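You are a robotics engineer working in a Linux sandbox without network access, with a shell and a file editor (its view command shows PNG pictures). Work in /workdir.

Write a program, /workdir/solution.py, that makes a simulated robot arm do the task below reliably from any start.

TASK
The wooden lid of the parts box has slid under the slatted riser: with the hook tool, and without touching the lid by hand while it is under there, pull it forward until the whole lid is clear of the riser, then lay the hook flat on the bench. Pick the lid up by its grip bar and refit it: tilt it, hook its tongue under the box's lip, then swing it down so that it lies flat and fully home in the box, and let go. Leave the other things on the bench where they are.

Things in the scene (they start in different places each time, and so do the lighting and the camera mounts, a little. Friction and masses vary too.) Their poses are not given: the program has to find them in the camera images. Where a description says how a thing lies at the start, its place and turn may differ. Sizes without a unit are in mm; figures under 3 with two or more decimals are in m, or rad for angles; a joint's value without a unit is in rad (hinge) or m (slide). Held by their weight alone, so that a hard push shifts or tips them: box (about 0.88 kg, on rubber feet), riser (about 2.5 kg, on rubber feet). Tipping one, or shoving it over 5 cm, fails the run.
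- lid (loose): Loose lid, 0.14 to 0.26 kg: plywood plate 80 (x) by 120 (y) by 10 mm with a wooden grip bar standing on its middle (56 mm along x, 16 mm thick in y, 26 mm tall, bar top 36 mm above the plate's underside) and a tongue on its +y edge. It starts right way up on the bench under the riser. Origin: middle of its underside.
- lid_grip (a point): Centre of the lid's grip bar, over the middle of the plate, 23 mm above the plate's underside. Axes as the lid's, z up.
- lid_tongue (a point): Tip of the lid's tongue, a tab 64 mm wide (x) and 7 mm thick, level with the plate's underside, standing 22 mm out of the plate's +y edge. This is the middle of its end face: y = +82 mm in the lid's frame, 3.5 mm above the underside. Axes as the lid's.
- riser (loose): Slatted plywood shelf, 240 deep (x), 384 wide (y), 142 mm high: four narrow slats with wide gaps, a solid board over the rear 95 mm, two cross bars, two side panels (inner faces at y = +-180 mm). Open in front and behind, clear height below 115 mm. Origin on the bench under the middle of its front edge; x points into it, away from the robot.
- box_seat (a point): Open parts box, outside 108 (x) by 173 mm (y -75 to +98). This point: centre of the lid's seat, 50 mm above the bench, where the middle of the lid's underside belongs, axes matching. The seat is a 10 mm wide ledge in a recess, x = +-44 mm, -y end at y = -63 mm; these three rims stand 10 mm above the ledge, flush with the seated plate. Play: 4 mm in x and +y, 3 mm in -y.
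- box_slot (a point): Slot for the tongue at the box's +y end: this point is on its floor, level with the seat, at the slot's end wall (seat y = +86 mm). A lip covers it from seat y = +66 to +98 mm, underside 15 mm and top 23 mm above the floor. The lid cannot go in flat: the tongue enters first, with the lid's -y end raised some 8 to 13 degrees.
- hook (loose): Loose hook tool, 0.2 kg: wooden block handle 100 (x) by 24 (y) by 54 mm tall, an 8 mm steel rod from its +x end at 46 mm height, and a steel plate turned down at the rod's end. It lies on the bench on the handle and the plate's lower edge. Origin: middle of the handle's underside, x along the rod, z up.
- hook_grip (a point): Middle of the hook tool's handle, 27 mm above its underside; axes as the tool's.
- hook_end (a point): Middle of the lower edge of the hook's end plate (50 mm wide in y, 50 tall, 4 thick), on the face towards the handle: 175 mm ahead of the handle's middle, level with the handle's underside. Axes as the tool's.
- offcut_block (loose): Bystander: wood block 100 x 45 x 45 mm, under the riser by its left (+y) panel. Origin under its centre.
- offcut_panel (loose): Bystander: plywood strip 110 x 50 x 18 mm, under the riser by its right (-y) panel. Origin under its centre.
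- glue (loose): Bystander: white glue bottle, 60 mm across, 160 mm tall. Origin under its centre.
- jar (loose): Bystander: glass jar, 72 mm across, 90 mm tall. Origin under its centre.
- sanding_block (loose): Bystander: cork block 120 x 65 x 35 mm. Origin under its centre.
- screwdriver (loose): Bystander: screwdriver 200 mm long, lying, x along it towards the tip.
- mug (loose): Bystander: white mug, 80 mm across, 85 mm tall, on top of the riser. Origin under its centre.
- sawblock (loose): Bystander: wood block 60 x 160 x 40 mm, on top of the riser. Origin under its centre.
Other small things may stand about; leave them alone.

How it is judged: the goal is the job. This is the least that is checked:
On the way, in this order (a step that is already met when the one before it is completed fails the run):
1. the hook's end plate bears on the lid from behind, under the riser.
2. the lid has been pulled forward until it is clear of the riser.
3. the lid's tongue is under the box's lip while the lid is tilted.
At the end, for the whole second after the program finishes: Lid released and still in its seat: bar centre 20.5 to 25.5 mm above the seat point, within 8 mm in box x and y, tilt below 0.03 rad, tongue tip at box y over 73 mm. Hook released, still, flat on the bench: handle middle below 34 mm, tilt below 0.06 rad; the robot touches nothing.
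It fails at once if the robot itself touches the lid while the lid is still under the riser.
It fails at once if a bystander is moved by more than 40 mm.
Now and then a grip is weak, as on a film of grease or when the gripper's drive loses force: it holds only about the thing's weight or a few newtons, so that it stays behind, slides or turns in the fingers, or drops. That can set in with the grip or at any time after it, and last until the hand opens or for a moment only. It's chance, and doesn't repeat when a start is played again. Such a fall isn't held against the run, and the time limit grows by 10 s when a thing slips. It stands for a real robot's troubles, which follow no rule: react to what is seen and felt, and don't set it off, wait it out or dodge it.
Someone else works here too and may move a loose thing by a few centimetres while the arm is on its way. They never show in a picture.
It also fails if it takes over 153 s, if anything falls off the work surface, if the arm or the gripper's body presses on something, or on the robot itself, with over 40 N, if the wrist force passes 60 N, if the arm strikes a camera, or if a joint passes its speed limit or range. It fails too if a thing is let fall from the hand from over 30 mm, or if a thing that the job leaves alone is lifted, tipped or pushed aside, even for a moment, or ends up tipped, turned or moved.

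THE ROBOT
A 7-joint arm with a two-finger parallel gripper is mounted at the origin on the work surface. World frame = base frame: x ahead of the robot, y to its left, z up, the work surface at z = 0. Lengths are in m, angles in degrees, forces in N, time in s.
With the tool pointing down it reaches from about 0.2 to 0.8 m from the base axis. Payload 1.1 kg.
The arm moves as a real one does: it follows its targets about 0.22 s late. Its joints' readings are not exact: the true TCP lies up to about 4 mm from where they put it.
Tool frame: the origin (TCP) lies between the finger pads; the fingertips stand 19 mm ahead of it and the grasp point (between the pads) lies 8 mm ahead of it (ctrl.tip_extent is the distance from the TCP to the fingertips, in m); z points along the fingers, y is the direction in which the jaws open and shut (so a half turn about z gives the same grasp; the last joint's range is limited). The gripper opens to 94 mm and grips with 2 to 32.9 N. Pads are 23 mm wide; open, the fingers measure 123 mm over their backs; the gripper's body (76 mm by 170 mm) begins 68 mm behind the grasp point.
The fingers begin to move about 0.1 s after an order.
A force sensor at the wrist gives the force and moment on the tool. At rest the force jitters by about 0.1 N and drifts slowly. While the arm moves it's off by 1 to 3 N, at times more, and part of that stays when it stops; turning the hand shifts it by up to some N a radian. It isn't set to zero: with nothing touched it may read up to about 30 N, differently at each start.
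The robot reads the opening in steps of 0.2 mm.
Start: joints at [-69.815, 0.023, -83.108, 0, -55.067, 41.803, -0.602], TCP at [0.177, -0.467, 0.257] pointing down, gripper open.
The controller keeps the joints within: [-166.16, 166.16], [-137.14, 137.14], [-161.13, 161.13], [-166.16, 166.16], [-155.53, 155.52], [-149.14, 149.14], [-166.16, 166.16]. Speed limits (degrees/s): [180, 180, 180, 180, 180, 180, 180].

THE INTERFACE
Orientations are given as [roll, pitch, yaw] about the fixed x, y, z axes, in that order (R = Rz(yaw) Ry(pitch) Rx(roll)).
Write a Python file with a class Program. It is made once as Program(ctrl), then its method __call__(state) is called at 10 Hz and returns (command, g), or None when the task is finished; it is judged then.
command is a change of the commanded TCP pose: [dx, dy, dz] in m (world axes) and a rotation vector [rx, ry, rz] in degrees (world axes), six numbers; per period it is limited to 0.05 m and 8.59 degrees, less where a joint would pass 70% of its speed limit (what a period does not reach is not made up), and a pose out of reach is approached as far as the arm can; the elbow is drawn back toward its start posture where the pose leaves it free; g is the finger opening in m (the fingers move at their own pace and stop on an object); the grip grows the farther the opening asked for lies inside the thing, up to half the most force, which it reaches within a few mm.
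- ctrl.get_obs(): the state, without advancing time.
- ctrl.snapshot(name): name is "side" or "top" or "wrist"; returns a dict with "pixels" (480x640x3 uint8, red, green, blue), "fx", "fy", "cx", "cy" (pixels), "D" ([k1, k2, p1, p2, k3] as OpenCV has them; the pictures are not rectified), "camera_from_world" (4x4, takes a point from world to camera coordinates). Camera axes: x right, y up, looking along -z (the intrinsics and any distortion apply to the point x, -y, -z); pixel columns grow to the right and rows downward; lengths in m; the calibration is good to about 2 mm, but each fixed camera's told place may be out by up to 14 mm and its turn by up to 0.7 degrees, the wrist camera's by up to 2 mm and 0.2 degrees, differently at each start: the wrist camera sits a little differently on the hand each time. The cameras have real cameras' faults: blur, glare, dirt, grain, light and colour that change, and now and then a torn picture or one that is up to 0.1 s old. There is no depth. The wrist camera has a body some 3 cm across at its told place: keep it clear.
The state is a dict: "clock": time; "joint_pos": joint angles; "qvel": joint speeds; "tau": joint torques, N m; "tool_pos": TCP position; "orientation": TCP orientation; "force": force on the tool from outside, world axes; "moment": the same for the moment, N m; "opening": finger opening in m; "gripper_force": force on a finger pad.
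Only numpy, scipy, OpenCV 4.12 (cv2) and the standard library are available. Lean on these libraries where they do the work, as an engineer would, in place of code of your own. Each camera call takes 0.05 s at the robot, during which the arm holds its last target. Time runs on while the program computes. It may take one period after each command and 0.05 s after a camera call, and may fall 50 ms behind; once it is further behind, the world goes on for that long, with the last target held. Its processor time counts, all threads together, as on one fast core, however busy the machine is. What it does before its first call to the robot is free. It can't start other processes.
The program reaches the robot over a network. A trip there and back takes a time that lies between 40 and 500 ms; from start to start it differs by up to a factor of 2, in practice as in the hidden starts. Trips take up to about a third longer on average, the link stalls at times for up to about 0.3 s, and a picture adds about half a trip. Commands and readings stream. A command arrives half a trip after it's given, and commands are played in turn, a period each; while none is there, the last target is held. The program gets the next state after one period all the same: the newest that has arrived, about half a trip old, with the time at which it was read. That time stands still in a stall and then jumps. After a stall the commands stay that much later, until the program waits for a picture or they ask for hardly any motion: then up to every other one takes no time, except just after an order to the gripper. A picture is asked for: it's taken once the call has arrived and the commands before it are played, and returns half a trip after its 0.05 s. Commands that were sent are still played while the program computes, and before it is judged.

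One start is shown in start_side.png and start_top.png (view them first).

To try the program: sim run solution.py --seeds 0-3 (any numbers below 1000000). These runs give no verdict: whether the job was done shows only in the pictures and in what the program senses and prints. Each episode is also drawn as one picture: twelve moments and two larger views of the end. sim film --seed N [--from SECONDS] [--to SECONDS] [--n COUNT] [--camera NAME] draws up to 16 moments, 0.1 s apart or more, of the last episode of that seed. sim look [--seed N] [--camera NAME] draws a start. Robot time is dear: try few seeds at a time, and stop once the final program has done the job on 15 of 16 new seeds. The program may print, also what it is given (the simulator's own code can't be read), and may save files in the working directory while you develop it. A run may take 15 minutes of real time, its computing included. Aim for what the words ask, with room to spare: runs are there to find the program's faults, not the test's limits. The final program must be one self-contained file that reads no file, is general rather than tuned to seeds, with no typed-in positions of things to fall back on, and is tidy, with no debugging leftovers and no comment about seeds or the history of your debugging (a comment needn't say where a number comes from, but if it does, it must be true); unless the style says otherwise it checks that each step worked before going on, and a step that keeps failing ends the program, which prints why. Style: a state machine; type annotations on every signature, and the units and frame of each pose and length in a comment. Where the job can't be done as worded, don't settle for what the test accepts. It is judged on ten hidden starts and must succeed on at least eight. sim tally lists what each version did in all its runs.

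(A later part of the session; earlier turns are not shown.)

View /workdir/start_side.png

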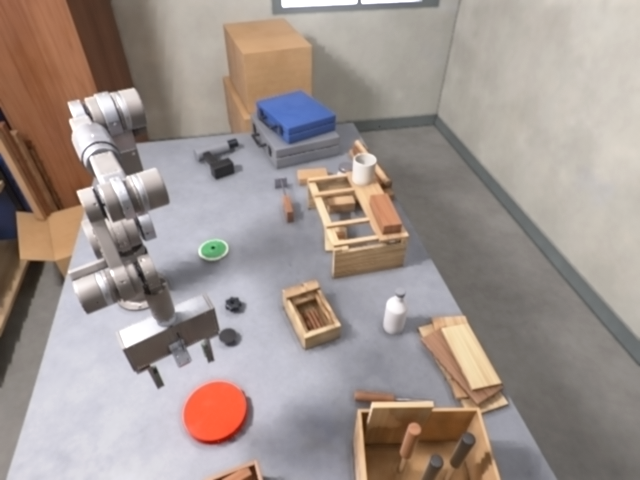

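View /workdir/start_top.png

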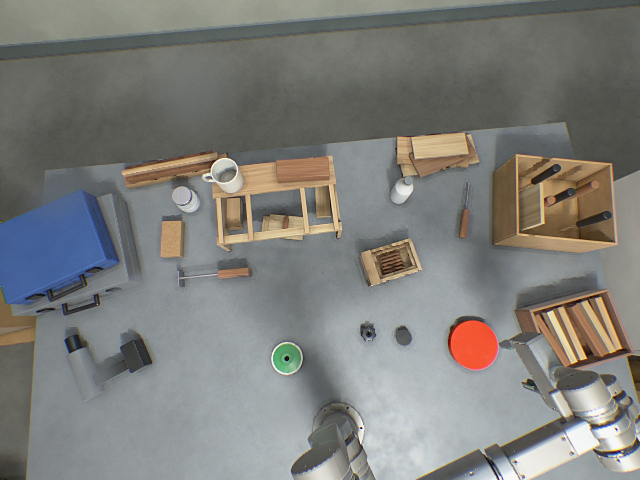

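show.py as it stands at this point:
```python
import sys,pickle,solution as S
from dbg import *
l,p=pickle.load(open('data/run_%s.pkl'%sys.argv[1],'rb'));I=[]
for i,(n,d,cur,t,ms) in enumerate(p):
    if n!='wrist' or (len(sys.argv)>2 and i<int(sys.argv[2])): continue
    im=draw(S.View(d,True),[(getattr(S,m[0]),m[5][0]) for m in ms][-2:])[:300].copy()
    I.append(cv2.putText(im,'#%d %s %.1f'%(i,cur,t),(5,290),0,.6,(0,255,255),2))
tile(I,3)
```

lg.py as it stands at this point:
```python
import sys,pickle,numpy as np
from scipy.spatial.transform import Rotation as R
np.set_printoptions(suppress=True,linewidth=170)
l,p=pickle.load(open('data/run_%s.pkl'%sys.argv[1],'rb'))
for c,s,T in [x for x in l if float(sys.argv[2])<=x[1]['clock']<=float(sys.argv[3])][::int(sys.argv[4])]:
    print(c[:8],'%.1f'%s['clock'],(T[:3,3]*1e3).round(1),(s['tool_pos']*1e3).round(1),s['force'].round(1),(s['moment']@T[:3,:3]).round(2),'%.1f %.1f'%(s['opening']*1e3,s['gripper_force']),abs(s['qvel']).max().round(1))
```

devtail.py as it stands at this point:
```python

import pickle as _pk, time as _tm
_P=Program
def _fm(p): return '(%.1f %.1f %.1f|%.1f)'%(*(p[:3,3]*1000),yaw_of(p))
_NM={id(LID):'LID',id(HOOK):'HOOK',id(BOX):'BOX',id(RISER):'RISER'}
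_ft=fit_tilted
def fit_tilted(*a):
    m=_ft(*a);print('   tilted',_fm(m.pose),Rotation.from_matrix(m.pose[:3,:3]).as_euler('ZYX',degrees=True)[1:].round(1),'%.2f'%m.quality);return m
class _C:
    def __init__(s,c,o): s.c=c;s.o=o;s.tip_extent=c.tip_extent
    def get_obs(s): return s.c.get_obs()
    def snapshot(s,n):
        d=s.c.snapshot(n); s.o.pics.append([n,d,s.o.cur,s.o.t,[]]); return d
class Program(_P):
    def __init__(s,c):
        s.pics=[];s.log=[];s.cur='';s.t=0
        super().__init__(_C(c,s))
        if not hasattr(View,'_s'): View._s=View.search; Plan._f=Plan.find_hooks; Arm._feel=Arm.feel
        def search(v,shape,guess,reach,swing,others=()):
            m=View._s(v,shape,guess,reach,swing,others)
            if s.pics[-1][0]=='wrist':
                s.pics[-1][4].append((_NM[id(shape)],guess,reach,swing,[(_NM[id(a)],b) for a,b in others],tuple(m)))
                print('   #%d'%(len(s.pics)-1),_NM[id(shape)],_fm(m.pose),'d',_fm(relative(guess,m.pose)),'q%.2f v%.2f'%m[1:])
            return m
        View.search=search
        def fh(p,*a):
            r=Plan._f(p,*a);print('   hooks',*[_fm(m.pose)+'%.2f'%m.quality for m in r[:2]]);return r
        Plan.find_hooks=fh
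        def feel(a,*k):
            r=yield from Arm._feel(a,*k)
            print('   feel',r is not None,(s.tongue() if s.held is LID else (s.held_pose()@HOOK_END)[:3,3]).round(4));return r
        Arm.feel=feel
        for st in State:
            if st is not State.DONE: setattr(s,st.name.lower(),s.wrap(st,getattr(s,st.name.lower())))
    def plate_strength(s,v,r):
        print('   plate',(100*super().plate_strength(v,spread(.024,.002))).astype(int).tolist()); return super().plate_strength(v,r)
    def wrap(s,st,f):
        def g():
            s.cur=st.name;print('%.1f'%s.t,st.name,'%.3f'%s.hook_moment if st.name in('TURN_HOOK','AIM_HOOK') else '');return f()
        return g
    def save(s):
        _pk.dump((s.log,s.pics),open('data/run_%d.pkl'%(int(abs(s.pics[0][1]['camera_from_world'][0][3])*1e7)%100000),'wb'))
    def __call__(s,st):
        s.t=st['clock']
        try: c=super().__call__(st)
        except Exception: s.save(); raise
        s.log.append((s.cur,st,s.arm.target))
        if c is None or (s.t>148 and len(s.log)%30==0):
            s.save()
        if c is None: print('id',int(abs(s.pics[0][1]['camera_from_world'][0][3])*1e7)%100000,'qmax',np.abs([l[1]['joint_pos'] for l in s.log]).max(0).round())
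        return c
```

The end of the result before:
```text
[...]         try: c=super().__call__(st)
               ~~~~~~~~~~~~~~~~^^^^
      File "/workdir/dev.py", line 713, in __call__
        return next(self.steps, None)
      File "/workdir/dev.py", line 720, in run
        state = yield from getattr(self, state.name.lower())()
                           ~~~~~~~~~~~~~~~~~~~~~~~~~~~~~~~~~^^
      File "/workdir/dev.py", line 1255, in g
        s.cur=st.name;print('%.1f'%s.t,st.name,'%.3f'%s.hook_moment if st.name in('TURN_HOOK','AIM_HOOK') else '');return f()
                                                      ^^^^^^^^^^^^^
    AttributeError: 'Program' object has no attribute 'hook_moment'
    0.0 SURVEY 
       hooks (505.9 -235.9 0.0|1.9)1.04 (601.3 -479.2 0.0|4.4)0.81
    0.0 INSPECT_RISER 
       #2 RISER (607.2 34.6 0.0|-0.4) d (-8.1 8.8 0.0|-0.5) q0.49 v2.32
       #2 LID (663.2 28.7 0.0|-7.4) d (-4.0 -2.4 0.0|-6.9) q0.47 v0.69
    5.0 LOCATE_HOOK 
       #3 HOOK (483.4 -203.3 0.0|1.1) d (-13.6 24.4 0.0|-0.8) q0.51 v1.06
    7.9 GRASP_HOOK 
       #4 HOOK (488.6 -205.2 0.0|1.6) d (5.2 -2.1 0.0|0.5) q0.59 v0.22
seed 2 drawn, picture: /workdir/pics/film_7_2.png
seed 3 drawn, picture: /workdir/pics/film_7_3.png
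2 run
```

```bash
cd /workdir; sed -i "s/,'%.3f'%s.hook_moment if st.name in('TURN_HOOK','AIM_HOOK') else ''//" devtail.py; wc solution.py; bash go.sh 34 | tee o.txt; grep -q Traceback o.txt || bash go.sh 2-3
```

```text
 1216  7592 63420 solution.py
seed 34: ran (92.86 s, 2.58 s of it while the program computed)
  peaks (forces smoothed over 0.04 s; joint_speed as a share of its limit): {'wrist_N': 11.47, 'joint_speed': 0.7}
  printed:
    0.0 SURVEY
       hooks (557.3 -432.0 0.0|167.3)0.99 (595.8 -498.8 0.0|7.7)0.84
    0.0 INSPECT_RISER
       #2 RISER (605.7 -55.6 0.0|0.2) d (-0.7 8.0 0.0|-0.2) q0.46 v2.34
       #2 LID (663.5 -45.4 0.0|10.0) d (-2.1 5.5 0.0|9.8) q0.41 v0.72
    4.9 LOCATE_HOOK
       #3 HOOK (558.3 -423.4 0.0|169.1) d (-1.7 -1.0 0.0|1.8) q0.57 v0.85
    8.0 GRASP_HOOK
       #4 HOOK (555.2 -423.0 0.0|167.8) d (3.2 0.2 0.0|-1.3) q0.65 v0.13
    16.3 TURN_HOOK
    20.8 GRASP_HOOK
       #5 HOOK (431.2 -236.2 0.0|-86.7) d (-3.5 1.8 0.0|-6.7) q0.62 v0.22
       #6 HOOK (431.0 -236.2 0.0|-86.3) d (-0.0 -0.2 0.0|0.4) q0.63 v0.26
    32.0 AIM_HOOK
       plate [29, 22, 14, 6, 4, 7, 11, 12, 12, 18, 27, 36, 42, 45, 45, 41, 27, 12, 6, 5, 8, 7, 5, 4, 20]
       #8 LID (664.4 -45.2 0.0|9.9) d (0.9 -0.0 0.0|-0.1) q0.52 v0.45
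    39.5 REACH_BEHIND
    44.3 PULL
       #9 LID (509.2 -45.4 0.0|0.2) d (3.6 0.6 0.0|0.0) q0.50 v0.75
    49.1 PARK_HOOK
       #10 HOOK (420.1 -221.1 0.0|-40.7) d (0.8 -0.8 0.0|-0.7) q0.65 v0.32
    56.7 LOCATE_BOX
       #11 BOX (433.6 219.9 0.0|9.9) d (4.6 0.6 0.0|0.1) q0.61 v1.46
    59.6 LOCATE_LID
       #12 LID (508.3 -46.2 0.0|0.1) d (-0.9 -0.7 0.0|-0.1) q0.52 v0.70
       #13 LID (508.2 -45.8 0.0|0.2) d (-0.1 0.3 0.0|0.1) q0.47 v0.70
    64.4 GRASP_LID
    69.2 CARRY_LID
       #14 LID (428.7 198.0 100.7|9.8) d (-0.1 1.0 0.0|-0.1) q0.44 v0.34
       #14 BOX (433.8 220.6 0.0|9.9) d (0.2 0.7 0.0|0.0) q0.60 v0.58
    73.1 LOWER_TONGUE
       feel True [ 0.0005  0.0591 -0.    ]
    78.2 HOOK_TONGUE
       feel False [0.    0.083 0.002]
    82.7 SWING_DOWN
       feel True [0.001  0.0834 0.0002]
    89.3 VERIFY
       #15 BOX (434.1 220.0 0.0|10.0) d (0.2 -0.6 0.0|0.1) q0.62 v1.10
       #15 LID (434.8 220.2 50.0|10.1) d (0.8 -0.0 0.0|0.1) q0.36 v0.64
    Done: the lid is seated and the hook lies on the bench.
    id 75901 qmax [ 70.  38. 141.  34.  62.  50. 125.]
seed 34 drawn, picture: /workdir/pics/film_8_34.png
1 run
seed 2: ran (92.25 s, 2.42 s of it while the program computed)
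  peaks (forces smoothed over 0.04 s; joint_speed as a share of its limit): {'wrist_N': 8.95, 'joint_speed': 0.69}; upsets: ['hook was moved 19 mm at 9.9 s']
  printed:
    0.0 SURVEY
       hooks (526.4 357.0 0.0|-114.2)1.22 (527.2 359.9 0.0|65.9)0.95
    0.0 INSPECT_RISER
       #2 RISER (568.2 -20.3 0.0|-1.9) d (-17.9 -4.1 0.0|0.3) q0.45 v2.99
       #2 LID (626.2 -15.6 0.0|-12.1) d (-2.1 2.5 0.0|-10.2) q0.48 v0.70
    5.0 LOCATE_HOOK
       #3 HOOK (511.0 350.4 0.0|-114.8) d (1.7 3.7 0.0|-0.6) q0.57 v0.83
    8.0 GRASP_HOOK
       #4 HOOK (529.6 340.0 0.0|-115.6) d (1.7 21.3 0.0|-0.8) q0.53 v0.27
       #5 HOOK (528.8 340.2 0.0|-114.4) d (0.1 -0.8 0.0|1.2) q0.60 v0.16
    17.8 TURN_HOOK
    21.9 GRASP_HOOK
       #6 HOOK (335.4 301.3 0.0|-33.8) d (-4.5 -1.3 0.0|-1.8) q0.57 v0.35
    31.1 AIM_HOOK
       plate [22, 23, 22, 21, 21, 20, 19, 21, 22, 22, 18, 14, 13, 10, 7, 4, 2, 2, 2, 1, 3, 6, 4, 20, 20]
       #8 LID (628.5 -16.1 0.0|-13.0) d (2.3 -0.0 0.0|-0.9) q0.49 v0.40
    40.0 REACH_BEHIND
    44.9 PULL
       #9 LID (473.3 -14.3 0.0|-1.9) d (5.0 -3.8 0.0|0.0) q0.44 v0.82
    49.6 PARK_HOOK
       #10 HOOK (392.2 160.1 0.0|30.4) d (2.0 -1.0 0.0|0.4) q0.63 v0.32
    57.0 LOCATE_BOX
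       #11 BOX (435.1 -240.9 0.0|5.1) d (4.5 -0.1 0.0|-0.2) q0.61 v1.46
    59.7 LOCATE_LID
       #12 LID (471.5 -14.6 0.0|-2.1) d (-1.8 -0.4 0.0|-0.3) q0.54 v0.70
       #13 LID (471.7 -14.9 0.0|-2.1) d (0.2 -0.3 0.0|0.1) q0.50 v0.70
    64.4 GRASP_LID
    69.1 CARRY_LID
       #14 LID (429.4 -264.4 101.3|5.0) d (0.2 -0.6 0.0|-0.1) q0.59 v0.34
       #14 BOX (435.1 -240.6 0.0|5.2) d (0.0 0.4 0.0|0.1) q0.60 v0.93
    72.9 LOWER_TONGUE
       feel True [-0.0002  0.059   0.0003]
    77.7 HOOK_TONGUE
       feel False [0.     0.083  0.0023]
    82.2 SWING_DOWN
       feel True [0.0008 0.0824 0.0004]
    88.8 VERIFY
       #15 BOX (435.3 -241.2 0.0|5.3) d (0.2 -0.7 0.0|0.1) q0.63 v1.10
       #15 LID (436.0 -240.7 50.0|5.0) d (0.7 0.5 0.0|-0.2) q0.38 v0.64
    Done: the lid is seated and the hook lies on the bench.
    id 5825 qmax [ 70.  49. 146.  32.  64.  48. 109.]
seed 3: ran (75.38 s, 2.48 s of it while the program computed)
  peaks (forces smoothed over 0.04 s; joint_speed as a share of its limit): {'wrist_N': 6.8, 'joint_speed': 0.57}; upsets: ['hook was moved 25 mm at 3.4 s']
  printed:
    0.0 SURVEY
       hooks (505.9 -235.9 0.0|1.9)1.04 (601.3 -479.2 0.0|4.4)0.81
    0.0 INSPECT_RISER
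       #2 RISER (607.2 34.6 0.0|-0.4) d (-8.1 8.8 0.0|-0.5) q0.49 v2.32
       #2 LID (663.2 28.7 0.0|-7.4) d (-4.0 -2.4 0.0|-6.9) q0.47 v0.69
    5.0 LOCATE_HOOK
       #3 HOOK (483.1 -203.3 0.0|1.1) d (-13.8 24.3 0.0|-0.9) q0.51 v1.06
    8.0 GRASP_HOOK
       #4 HOOK (488.7 -205.3 0.0|1.8) d (5.5 -2.1 0.0|0.8) q0.59 v0.21
    16.8 AIM_HOOK
       plate [30, 23, 11, 2, 10, 18, 22, 22, 21, 20, 21, 28, 37, 43, 46, 46, 39, 23, 8, 4, 5, 6, 6, 3, 20]
       #6 LID (663.7 26.5 0.0|-8.4) d (0.8 -2.1 0.0|-1.0) q0.49 v0.46
    22.4 REACH_BEHIND
    27.1 PULL
       #7 LID (511.0 29.7 0.0|-0.5) d (3.8 -0.2 0.0|-0.1) q0.45 v0.78
    31.9 PARK_HOOK
       #8 HOOK (419.9 -160.6 0.0|-29.6) d (0.2 -0.6 0.0|0.4) q0.60 v0.32
    39.2 LOCATE_BOX
       #9 BOX (505.7 339.6 0.0|7.6) d (5.4 -5.9 0.0|0.2) q0.64 v1.46
    42.2 LOCATE_LID
       #10 LID (508.9 28.9 0.0|-0.6) d (-2.1 -0.8 0.0|-0.1) q0.52 v0.70
       #11 LID (509.8 28.1 0.0|-0.2) d (0.9 -0.7 0.0|0.4) q0.47 v0.70
    47.0 GRASP_LID
    51.6 CARRY_LID
       #12 LID (500.4 316.9 100.9|7.2) d (-0.2 -0.1 0.0|-0.3) q0.50 v0.34
       #12 BOX (505.6 340.6 0.0|7.7) d (0.0 1.0 0.0|0.1) q0.58 v0.59
    55.6 LOWER_TONGUE
       feel True [0.0001 0.0591 0.0007]
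    60.5 HOOK_TONGUE
       feel False [0.     0.083  0.0027]
    64.9 SWING_DOWN
       feel True [0.0004 0.0833 0.0007]
    71.7 VERIFY
       #13 BOX (505.5 343.7 0.0|8.0) d (0.3 3.1 0.0|0.4) q0.62 v1.10
       #13 LID (506.4 342.0 50.0|8.1) d (0.7 -1.9 0.0|0.1) q0.40 v0.64
    Done: the lid is seated and the hook lies on the bench.
    id 60844 qmax [ 70.  39. 142.  27.  61.  50.  53.]
seed 2 drawn, picture: /workdir/pics/film_10_2.png
seed 3 drawn, picture: /workdir/pics/film_10_3.png
2 run
```

```bash
cd /workdir; python3 show.py 5825; cp m.png m2.png; python3 show.py 60844 5; python3 lg.py 60844 59 72 3; python3 - <<'E'
import pickle,numpy as np
for i in (75901,5825):
    l,p=pickle.load(open(f'data/run_{i}.pkl','rb'))
    for c,s,T in l:
        if abs(s['qvel']).max()>105: print(i,c,s['clock'],s['qvel'].round(),s['joint_pos'].round())
E
```

View /workdir/m2.png

View /workdir/m.png

View /workdir/pics/film_8_34.png

```text
LOWER_TO 59.1 [504.8 325.  100.9] [504.7 325.  103.6] [ 1.   0.3 -1.6] [0.15 0.   0.  ] 15.9 16.4 0.3
LOWER_TO 59.4 [504.8 325.   99.8] [504.8 325.1 102.5] [ 0.9  0.2 -1.7] [0.16 0.   0.01] 15.9 16.4 0.4
LOWER_TO 59.7 [504.8 325.   98.6] [504.8 325.1 101. ] [ 0.9  0.4 -1.5] [ 0.15 -0.    0.  ] 15.9 16.4 0.4
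LOWER_TO 60.0 [504.8 325.   97.4] [504.8 325.1 100. ] [ 0.9  0.4 -1.6] [0.15 0.   0.01] 15.9 16.4 0.2
LOWER_TO 60.3 [504.8 325.   96.3] [504.8 325.2  99.1] [ 0.7 -0.1 -0.1] [0.14 0.05 0.02] 15.9 16.4 0.2
HOOK_TON 60.6 [504.8 325.2  99.8] [505.1 325.3  98.6] [ 0.6 -1.2  3.7] [0.05 0.14 0.06] 15.9 16.5 0.5
HOOK_TON 60.9 [504.8 325.2 101.1] [505.4 325.   97.6] [ 0.8 -1.8  5.7] [0.02 0.09 0.02] 16.1 16.7 0.1
HOOK_TON 61.2 [504.8 325.2 101.1] [505.4 325.   97.6] [ 0.7 -1.9  5.4] [0.01 0.08 0.01] 16.1 16.7 0.1
HOOK_TON 61.5 [504.8 325.2 101.1] [505.4 325.   97.6] [ 0.8 -1.8  5.6] [0.01 0.08 0.02] 16.1 16.7 0.2
HOOK_TON 61.8 [504.8 325.2 101.1] [505.2 325.   97.6] [2.  1.1 4.3] [ 0.54 -0.25 -0.07] 16.1 16.7 0.4
HOOK_TON 62.1 [504.4 328.1 101.1] [504.4 324.3  98.3] [1.4 1.1 1.8] [ 0.49 -0.19 -0.05] 16.1 16.5 0.7
HOOK_TON 62.4 [504.  331.1 101.1] [504.2 324.1  98.8] [ 1.   0.7 -0.2] [ 0.31 -0.08 -0.02] 15.9 16.4 0.5
HOOK_TON 62.7 [503.6 334.  101.1] [505.2 324.8 100.8] [ 0.9  0.5 -2. ] [ 0.16 -0.   -0.  ] 15.9 16.4 1.3
HOOK_TON 63.0 [503.2 337.  101.1] [505.2 328.1 103.5] [ 0.3 -0.  -1.7] [ 0.16  0.01 -0.01] 15.9 16.4 1.9
HOOK_TON 63.3 [502.8 339.9 101.1] [503.9 333.  103.1] [ 1.1  0.4 -1.8] [ 0.16 -0.01  0.  ] 15.9 16.4 2.1
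HOOK_TON 63.6 [502.4 342.9 101.1] [503.2 336.3 101.2] [ 0.7  0.3 -1.8] [ 0.16 -0.   -0.  ] 15.9 16.4 1.1
HOOK_TON 63.9 [502.  345.9 101.1] [502.9 339.2 101.1] [ 1.1  0.1 -1.7] [ 0.15  0.01 -0.  ] 15.9 16.4 1.1
HOOK_TON 64.2 [501.6 348.8 101.1] [502.5 342.2 101. ] [ 1.4  0.  -1.8] [ 0.15 -0.    0.  ] 15.9 16.4 1.0
HOOK_TON 64.5 [501.6 348.8 101.1] [502.1 345.  101. ] [ 1.1  0.2 -1.8] [0.15 0.   0.  ] 15.9 16.4 1.0
HOOK_TON 64.8 [501.6 348.8 101.1] [501.7 348.  101. ] [ 0.7  0.2 -1.9] [ 0.15 -0.    0.  ] 15.9 16.4 0.7
SWING_DO 65.1 [501.7 348.  100.8] [501.6 348.8 101. ] [ 0.8  0.1 -1.7] [ 0.15  0.01 -0.  ] 15.9 16.4 0.1
SWING_DO 65.4 [501.8 346.8  98.8] [501.6 348.9 101.1] [ 0.8  0.2 -1.7] [0.15 0.01 0.  ] 15.9 16.4 0.2
SWING_DO 65.7 [502.  345.7  96.8] [500.8 350.3 100.8] [ 2.1 -4.  -0.9] [-0.7   0.02 -0.1 ] 15.9 16.4 3.5
SWING_DO 66.0 [502.2 344.6  94.8] [500.8 350.1  98.8] [ 0.9  0.3 -1.6] [ 0.13 -0.   -0.  ] 15.9 16.4 4.1
SWING_DO 66.3 [502.3 343.5  92.7] [501.9 346.6  97.5] [ 1.   0.2 -1.6] [ 0.1   0.01 -0.  ] 15.9 16.4 4.0
SWING_DO 66.6 [502.4 342.5  90.6] [502.1 345.1  95.6] [ 1.1  0.4 -1.4] [0.08 0.   0.  ] 15.9 16.4 4.2
SWING_DO 66.9 [502.5 341.6  88.5] [502.2 343.9  93.3] [ 1.5  0.4 -1.5] [ 0.05 -0.   -0.01] 15.9 16.4 4.4
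SWING_DO 67.2 [502.6 341.3  87.7] [502.4 342.9  91.2] [ 1.   0.5 -1.5] [ 0.02 -0.   -0.01] 15.9 16.4 4.5
SWING_DO 67.5 [502.6 341.3  87.7] [502.5 342.1  89.4] [ 1.2  0.1 -1.4] [ 0.    0.   -0.01] 15.9 16.4 4.6
SWING_DO 67.8 [502.6 341.3  87.4] [502.6 341.3  87.8] [ 0.9  0.4 -1.4] [-0.01 -0.   -0.  ] 15.9 16.4 0.7
SWING_DO 68.1 [502.6 341.3  86.6] [502.6 341.4  87.7] [ 0.9  0.5 -1.5] [-0.01  0.   -0.01] 15.9 16.4 0.1
SWING_DO 68.4 [502.6 341.3  85.7] [502.6 341.4  87.6] [ 1.   0.4 -1.2] [-0.01  0.   -0.01] 15.9 16.4 0.2
SWING_DO 68.7 [502.6 341.3  84.8] [502.6 341.4  87.3] [ 1.   0.5 -1.5] [-0.02  0.   -0.  ] 15.9 16.4 0.4
SWING_DO 69.0 [502.6 341.3  83.9] [502.9 341.6  87. ] [ 1.   0.4 -1.4] [-0.02  0.01  0.  ] 15.9 16.4 0.2
SWING_DO 69.3 [502.6 341.3  83. ] [502.8 341.5  86.6] [ 1.   0.3 -1.4] [-0.02  0.    0.  ] 15.9 16.4 0.3
SWING_DO 69.6 [502.6 341.3  82.7] [503.1 341.7  86.3] [ 0.9  0.2 -1.5] [-0.02  0.   -0.  ] 15.9 16.4 0.3
SWING_DO 69.9 [503.  341.7  84.7] [503.  341.7  84.6] [-0.1  0.8  4.1] [-0.12  0.27 -0.03] 15.9 16.4 0.1
SWING_DO 70.2 [503.  341.7  84.7] [503.  341.7  84.6] [-0.4  0.4  7.1] [-0.16  0.35 -0.03] 15.9 16.4 0.2
SWING_DO 70.5 [503.  341.7  84.7] [503.  341.7  84.6] [-0.5  0.3  6.9] [-0.16  0.35 -0.04] 15.9 16.4 0.1
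SWING_DO 70.8 [503.  341.7  84.7] [502.9 341.6  83.7] [1.  0.3 0.8] [-0.   -0.01 -0.01] 31.6 0.0 0.5
SWING_DO 71.1 [503.  341.7 101.5] [502.8 341.5  83.4] [1.  0.3 0.5] [-0.01 -0.   -0.  ] 51.9 0.0 0.1
SWING_DO 71.3 [503.  341.7 137.2] [502.6 341.4  83.4] [0.9 0.3 0.1] [-0.   -0.01 -0.01] 52.1 0.0 0.1
VERIFY 71.7 [500.1 341.2 147. ] [501.6 340.7  90.8] [ 1.3  0.6 -0.4] [-0.   -0.01 -0.01] 52.1 0.0 5.9
VERIFY 72.0 [459.1 334.9 179.3] [503.5 342.  125.5] [ 0.5  0.1 -0.3] [-0.   -0.01 -0.  ] 52.1 0.0 7.0
75901 AIM_HOOK 33.2333 [  -4.  -42.  -29.   39.   -6.  -32. -109.] [  -9.  -17. -128.  -27.  -45.    4.   57.]
75901 AIM_HOOK 33.3333 [ -12.  -36.  -22.   49.  -10.  -29. -118.] [ -10.  -21. -131.  -22.  -46.    1.   46.]
75901 AIM_HOOK 33.4167 [ -17.  -30.  -17.   55.  -12.  -25. -122.] [ -11.  -23. -132.  -18.  -47.   -1.   36.]
75901 AIM_HOOK 33.5167 [ -21.  -22.  -12.   60.  -12.  -18. -125.] [ -13.  -26. -134.  -12.  -48.   -3.   24.]
75901 AIM_HOOK 33.6333 [ -22.  -12.   -6.   61.   -8.   -8. -119.] [ -16.  -28. -135.   -5.  -49.   -5.    9.]
5825 AIM_HOOK 33.3083 [ -69.  -20.   -6.   47.  -16.  -35. -117.] [  22.  -39. -142.  -21.  -61.   -6.   45.]
5825 AIM_HOOK 33.4167 [ -74.   -7.    0.   55.  -11.  -28. -123.] [  14.  -41. -142.  -15.  -63.  -10.   32.]
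5825 AIM_HOOK 33.5 [ -75.    0.   -0.   59.   -6.  -19. -123.] [   8.  -41. -142.  -11.  -63.  -12.   21.]
5825 AIM_HOOK 33.575 [ -69.    6.    4.   55.    0.  -11. -112.] [   3.  -41. -142.   -6.  -63.  -13.   13.]
```

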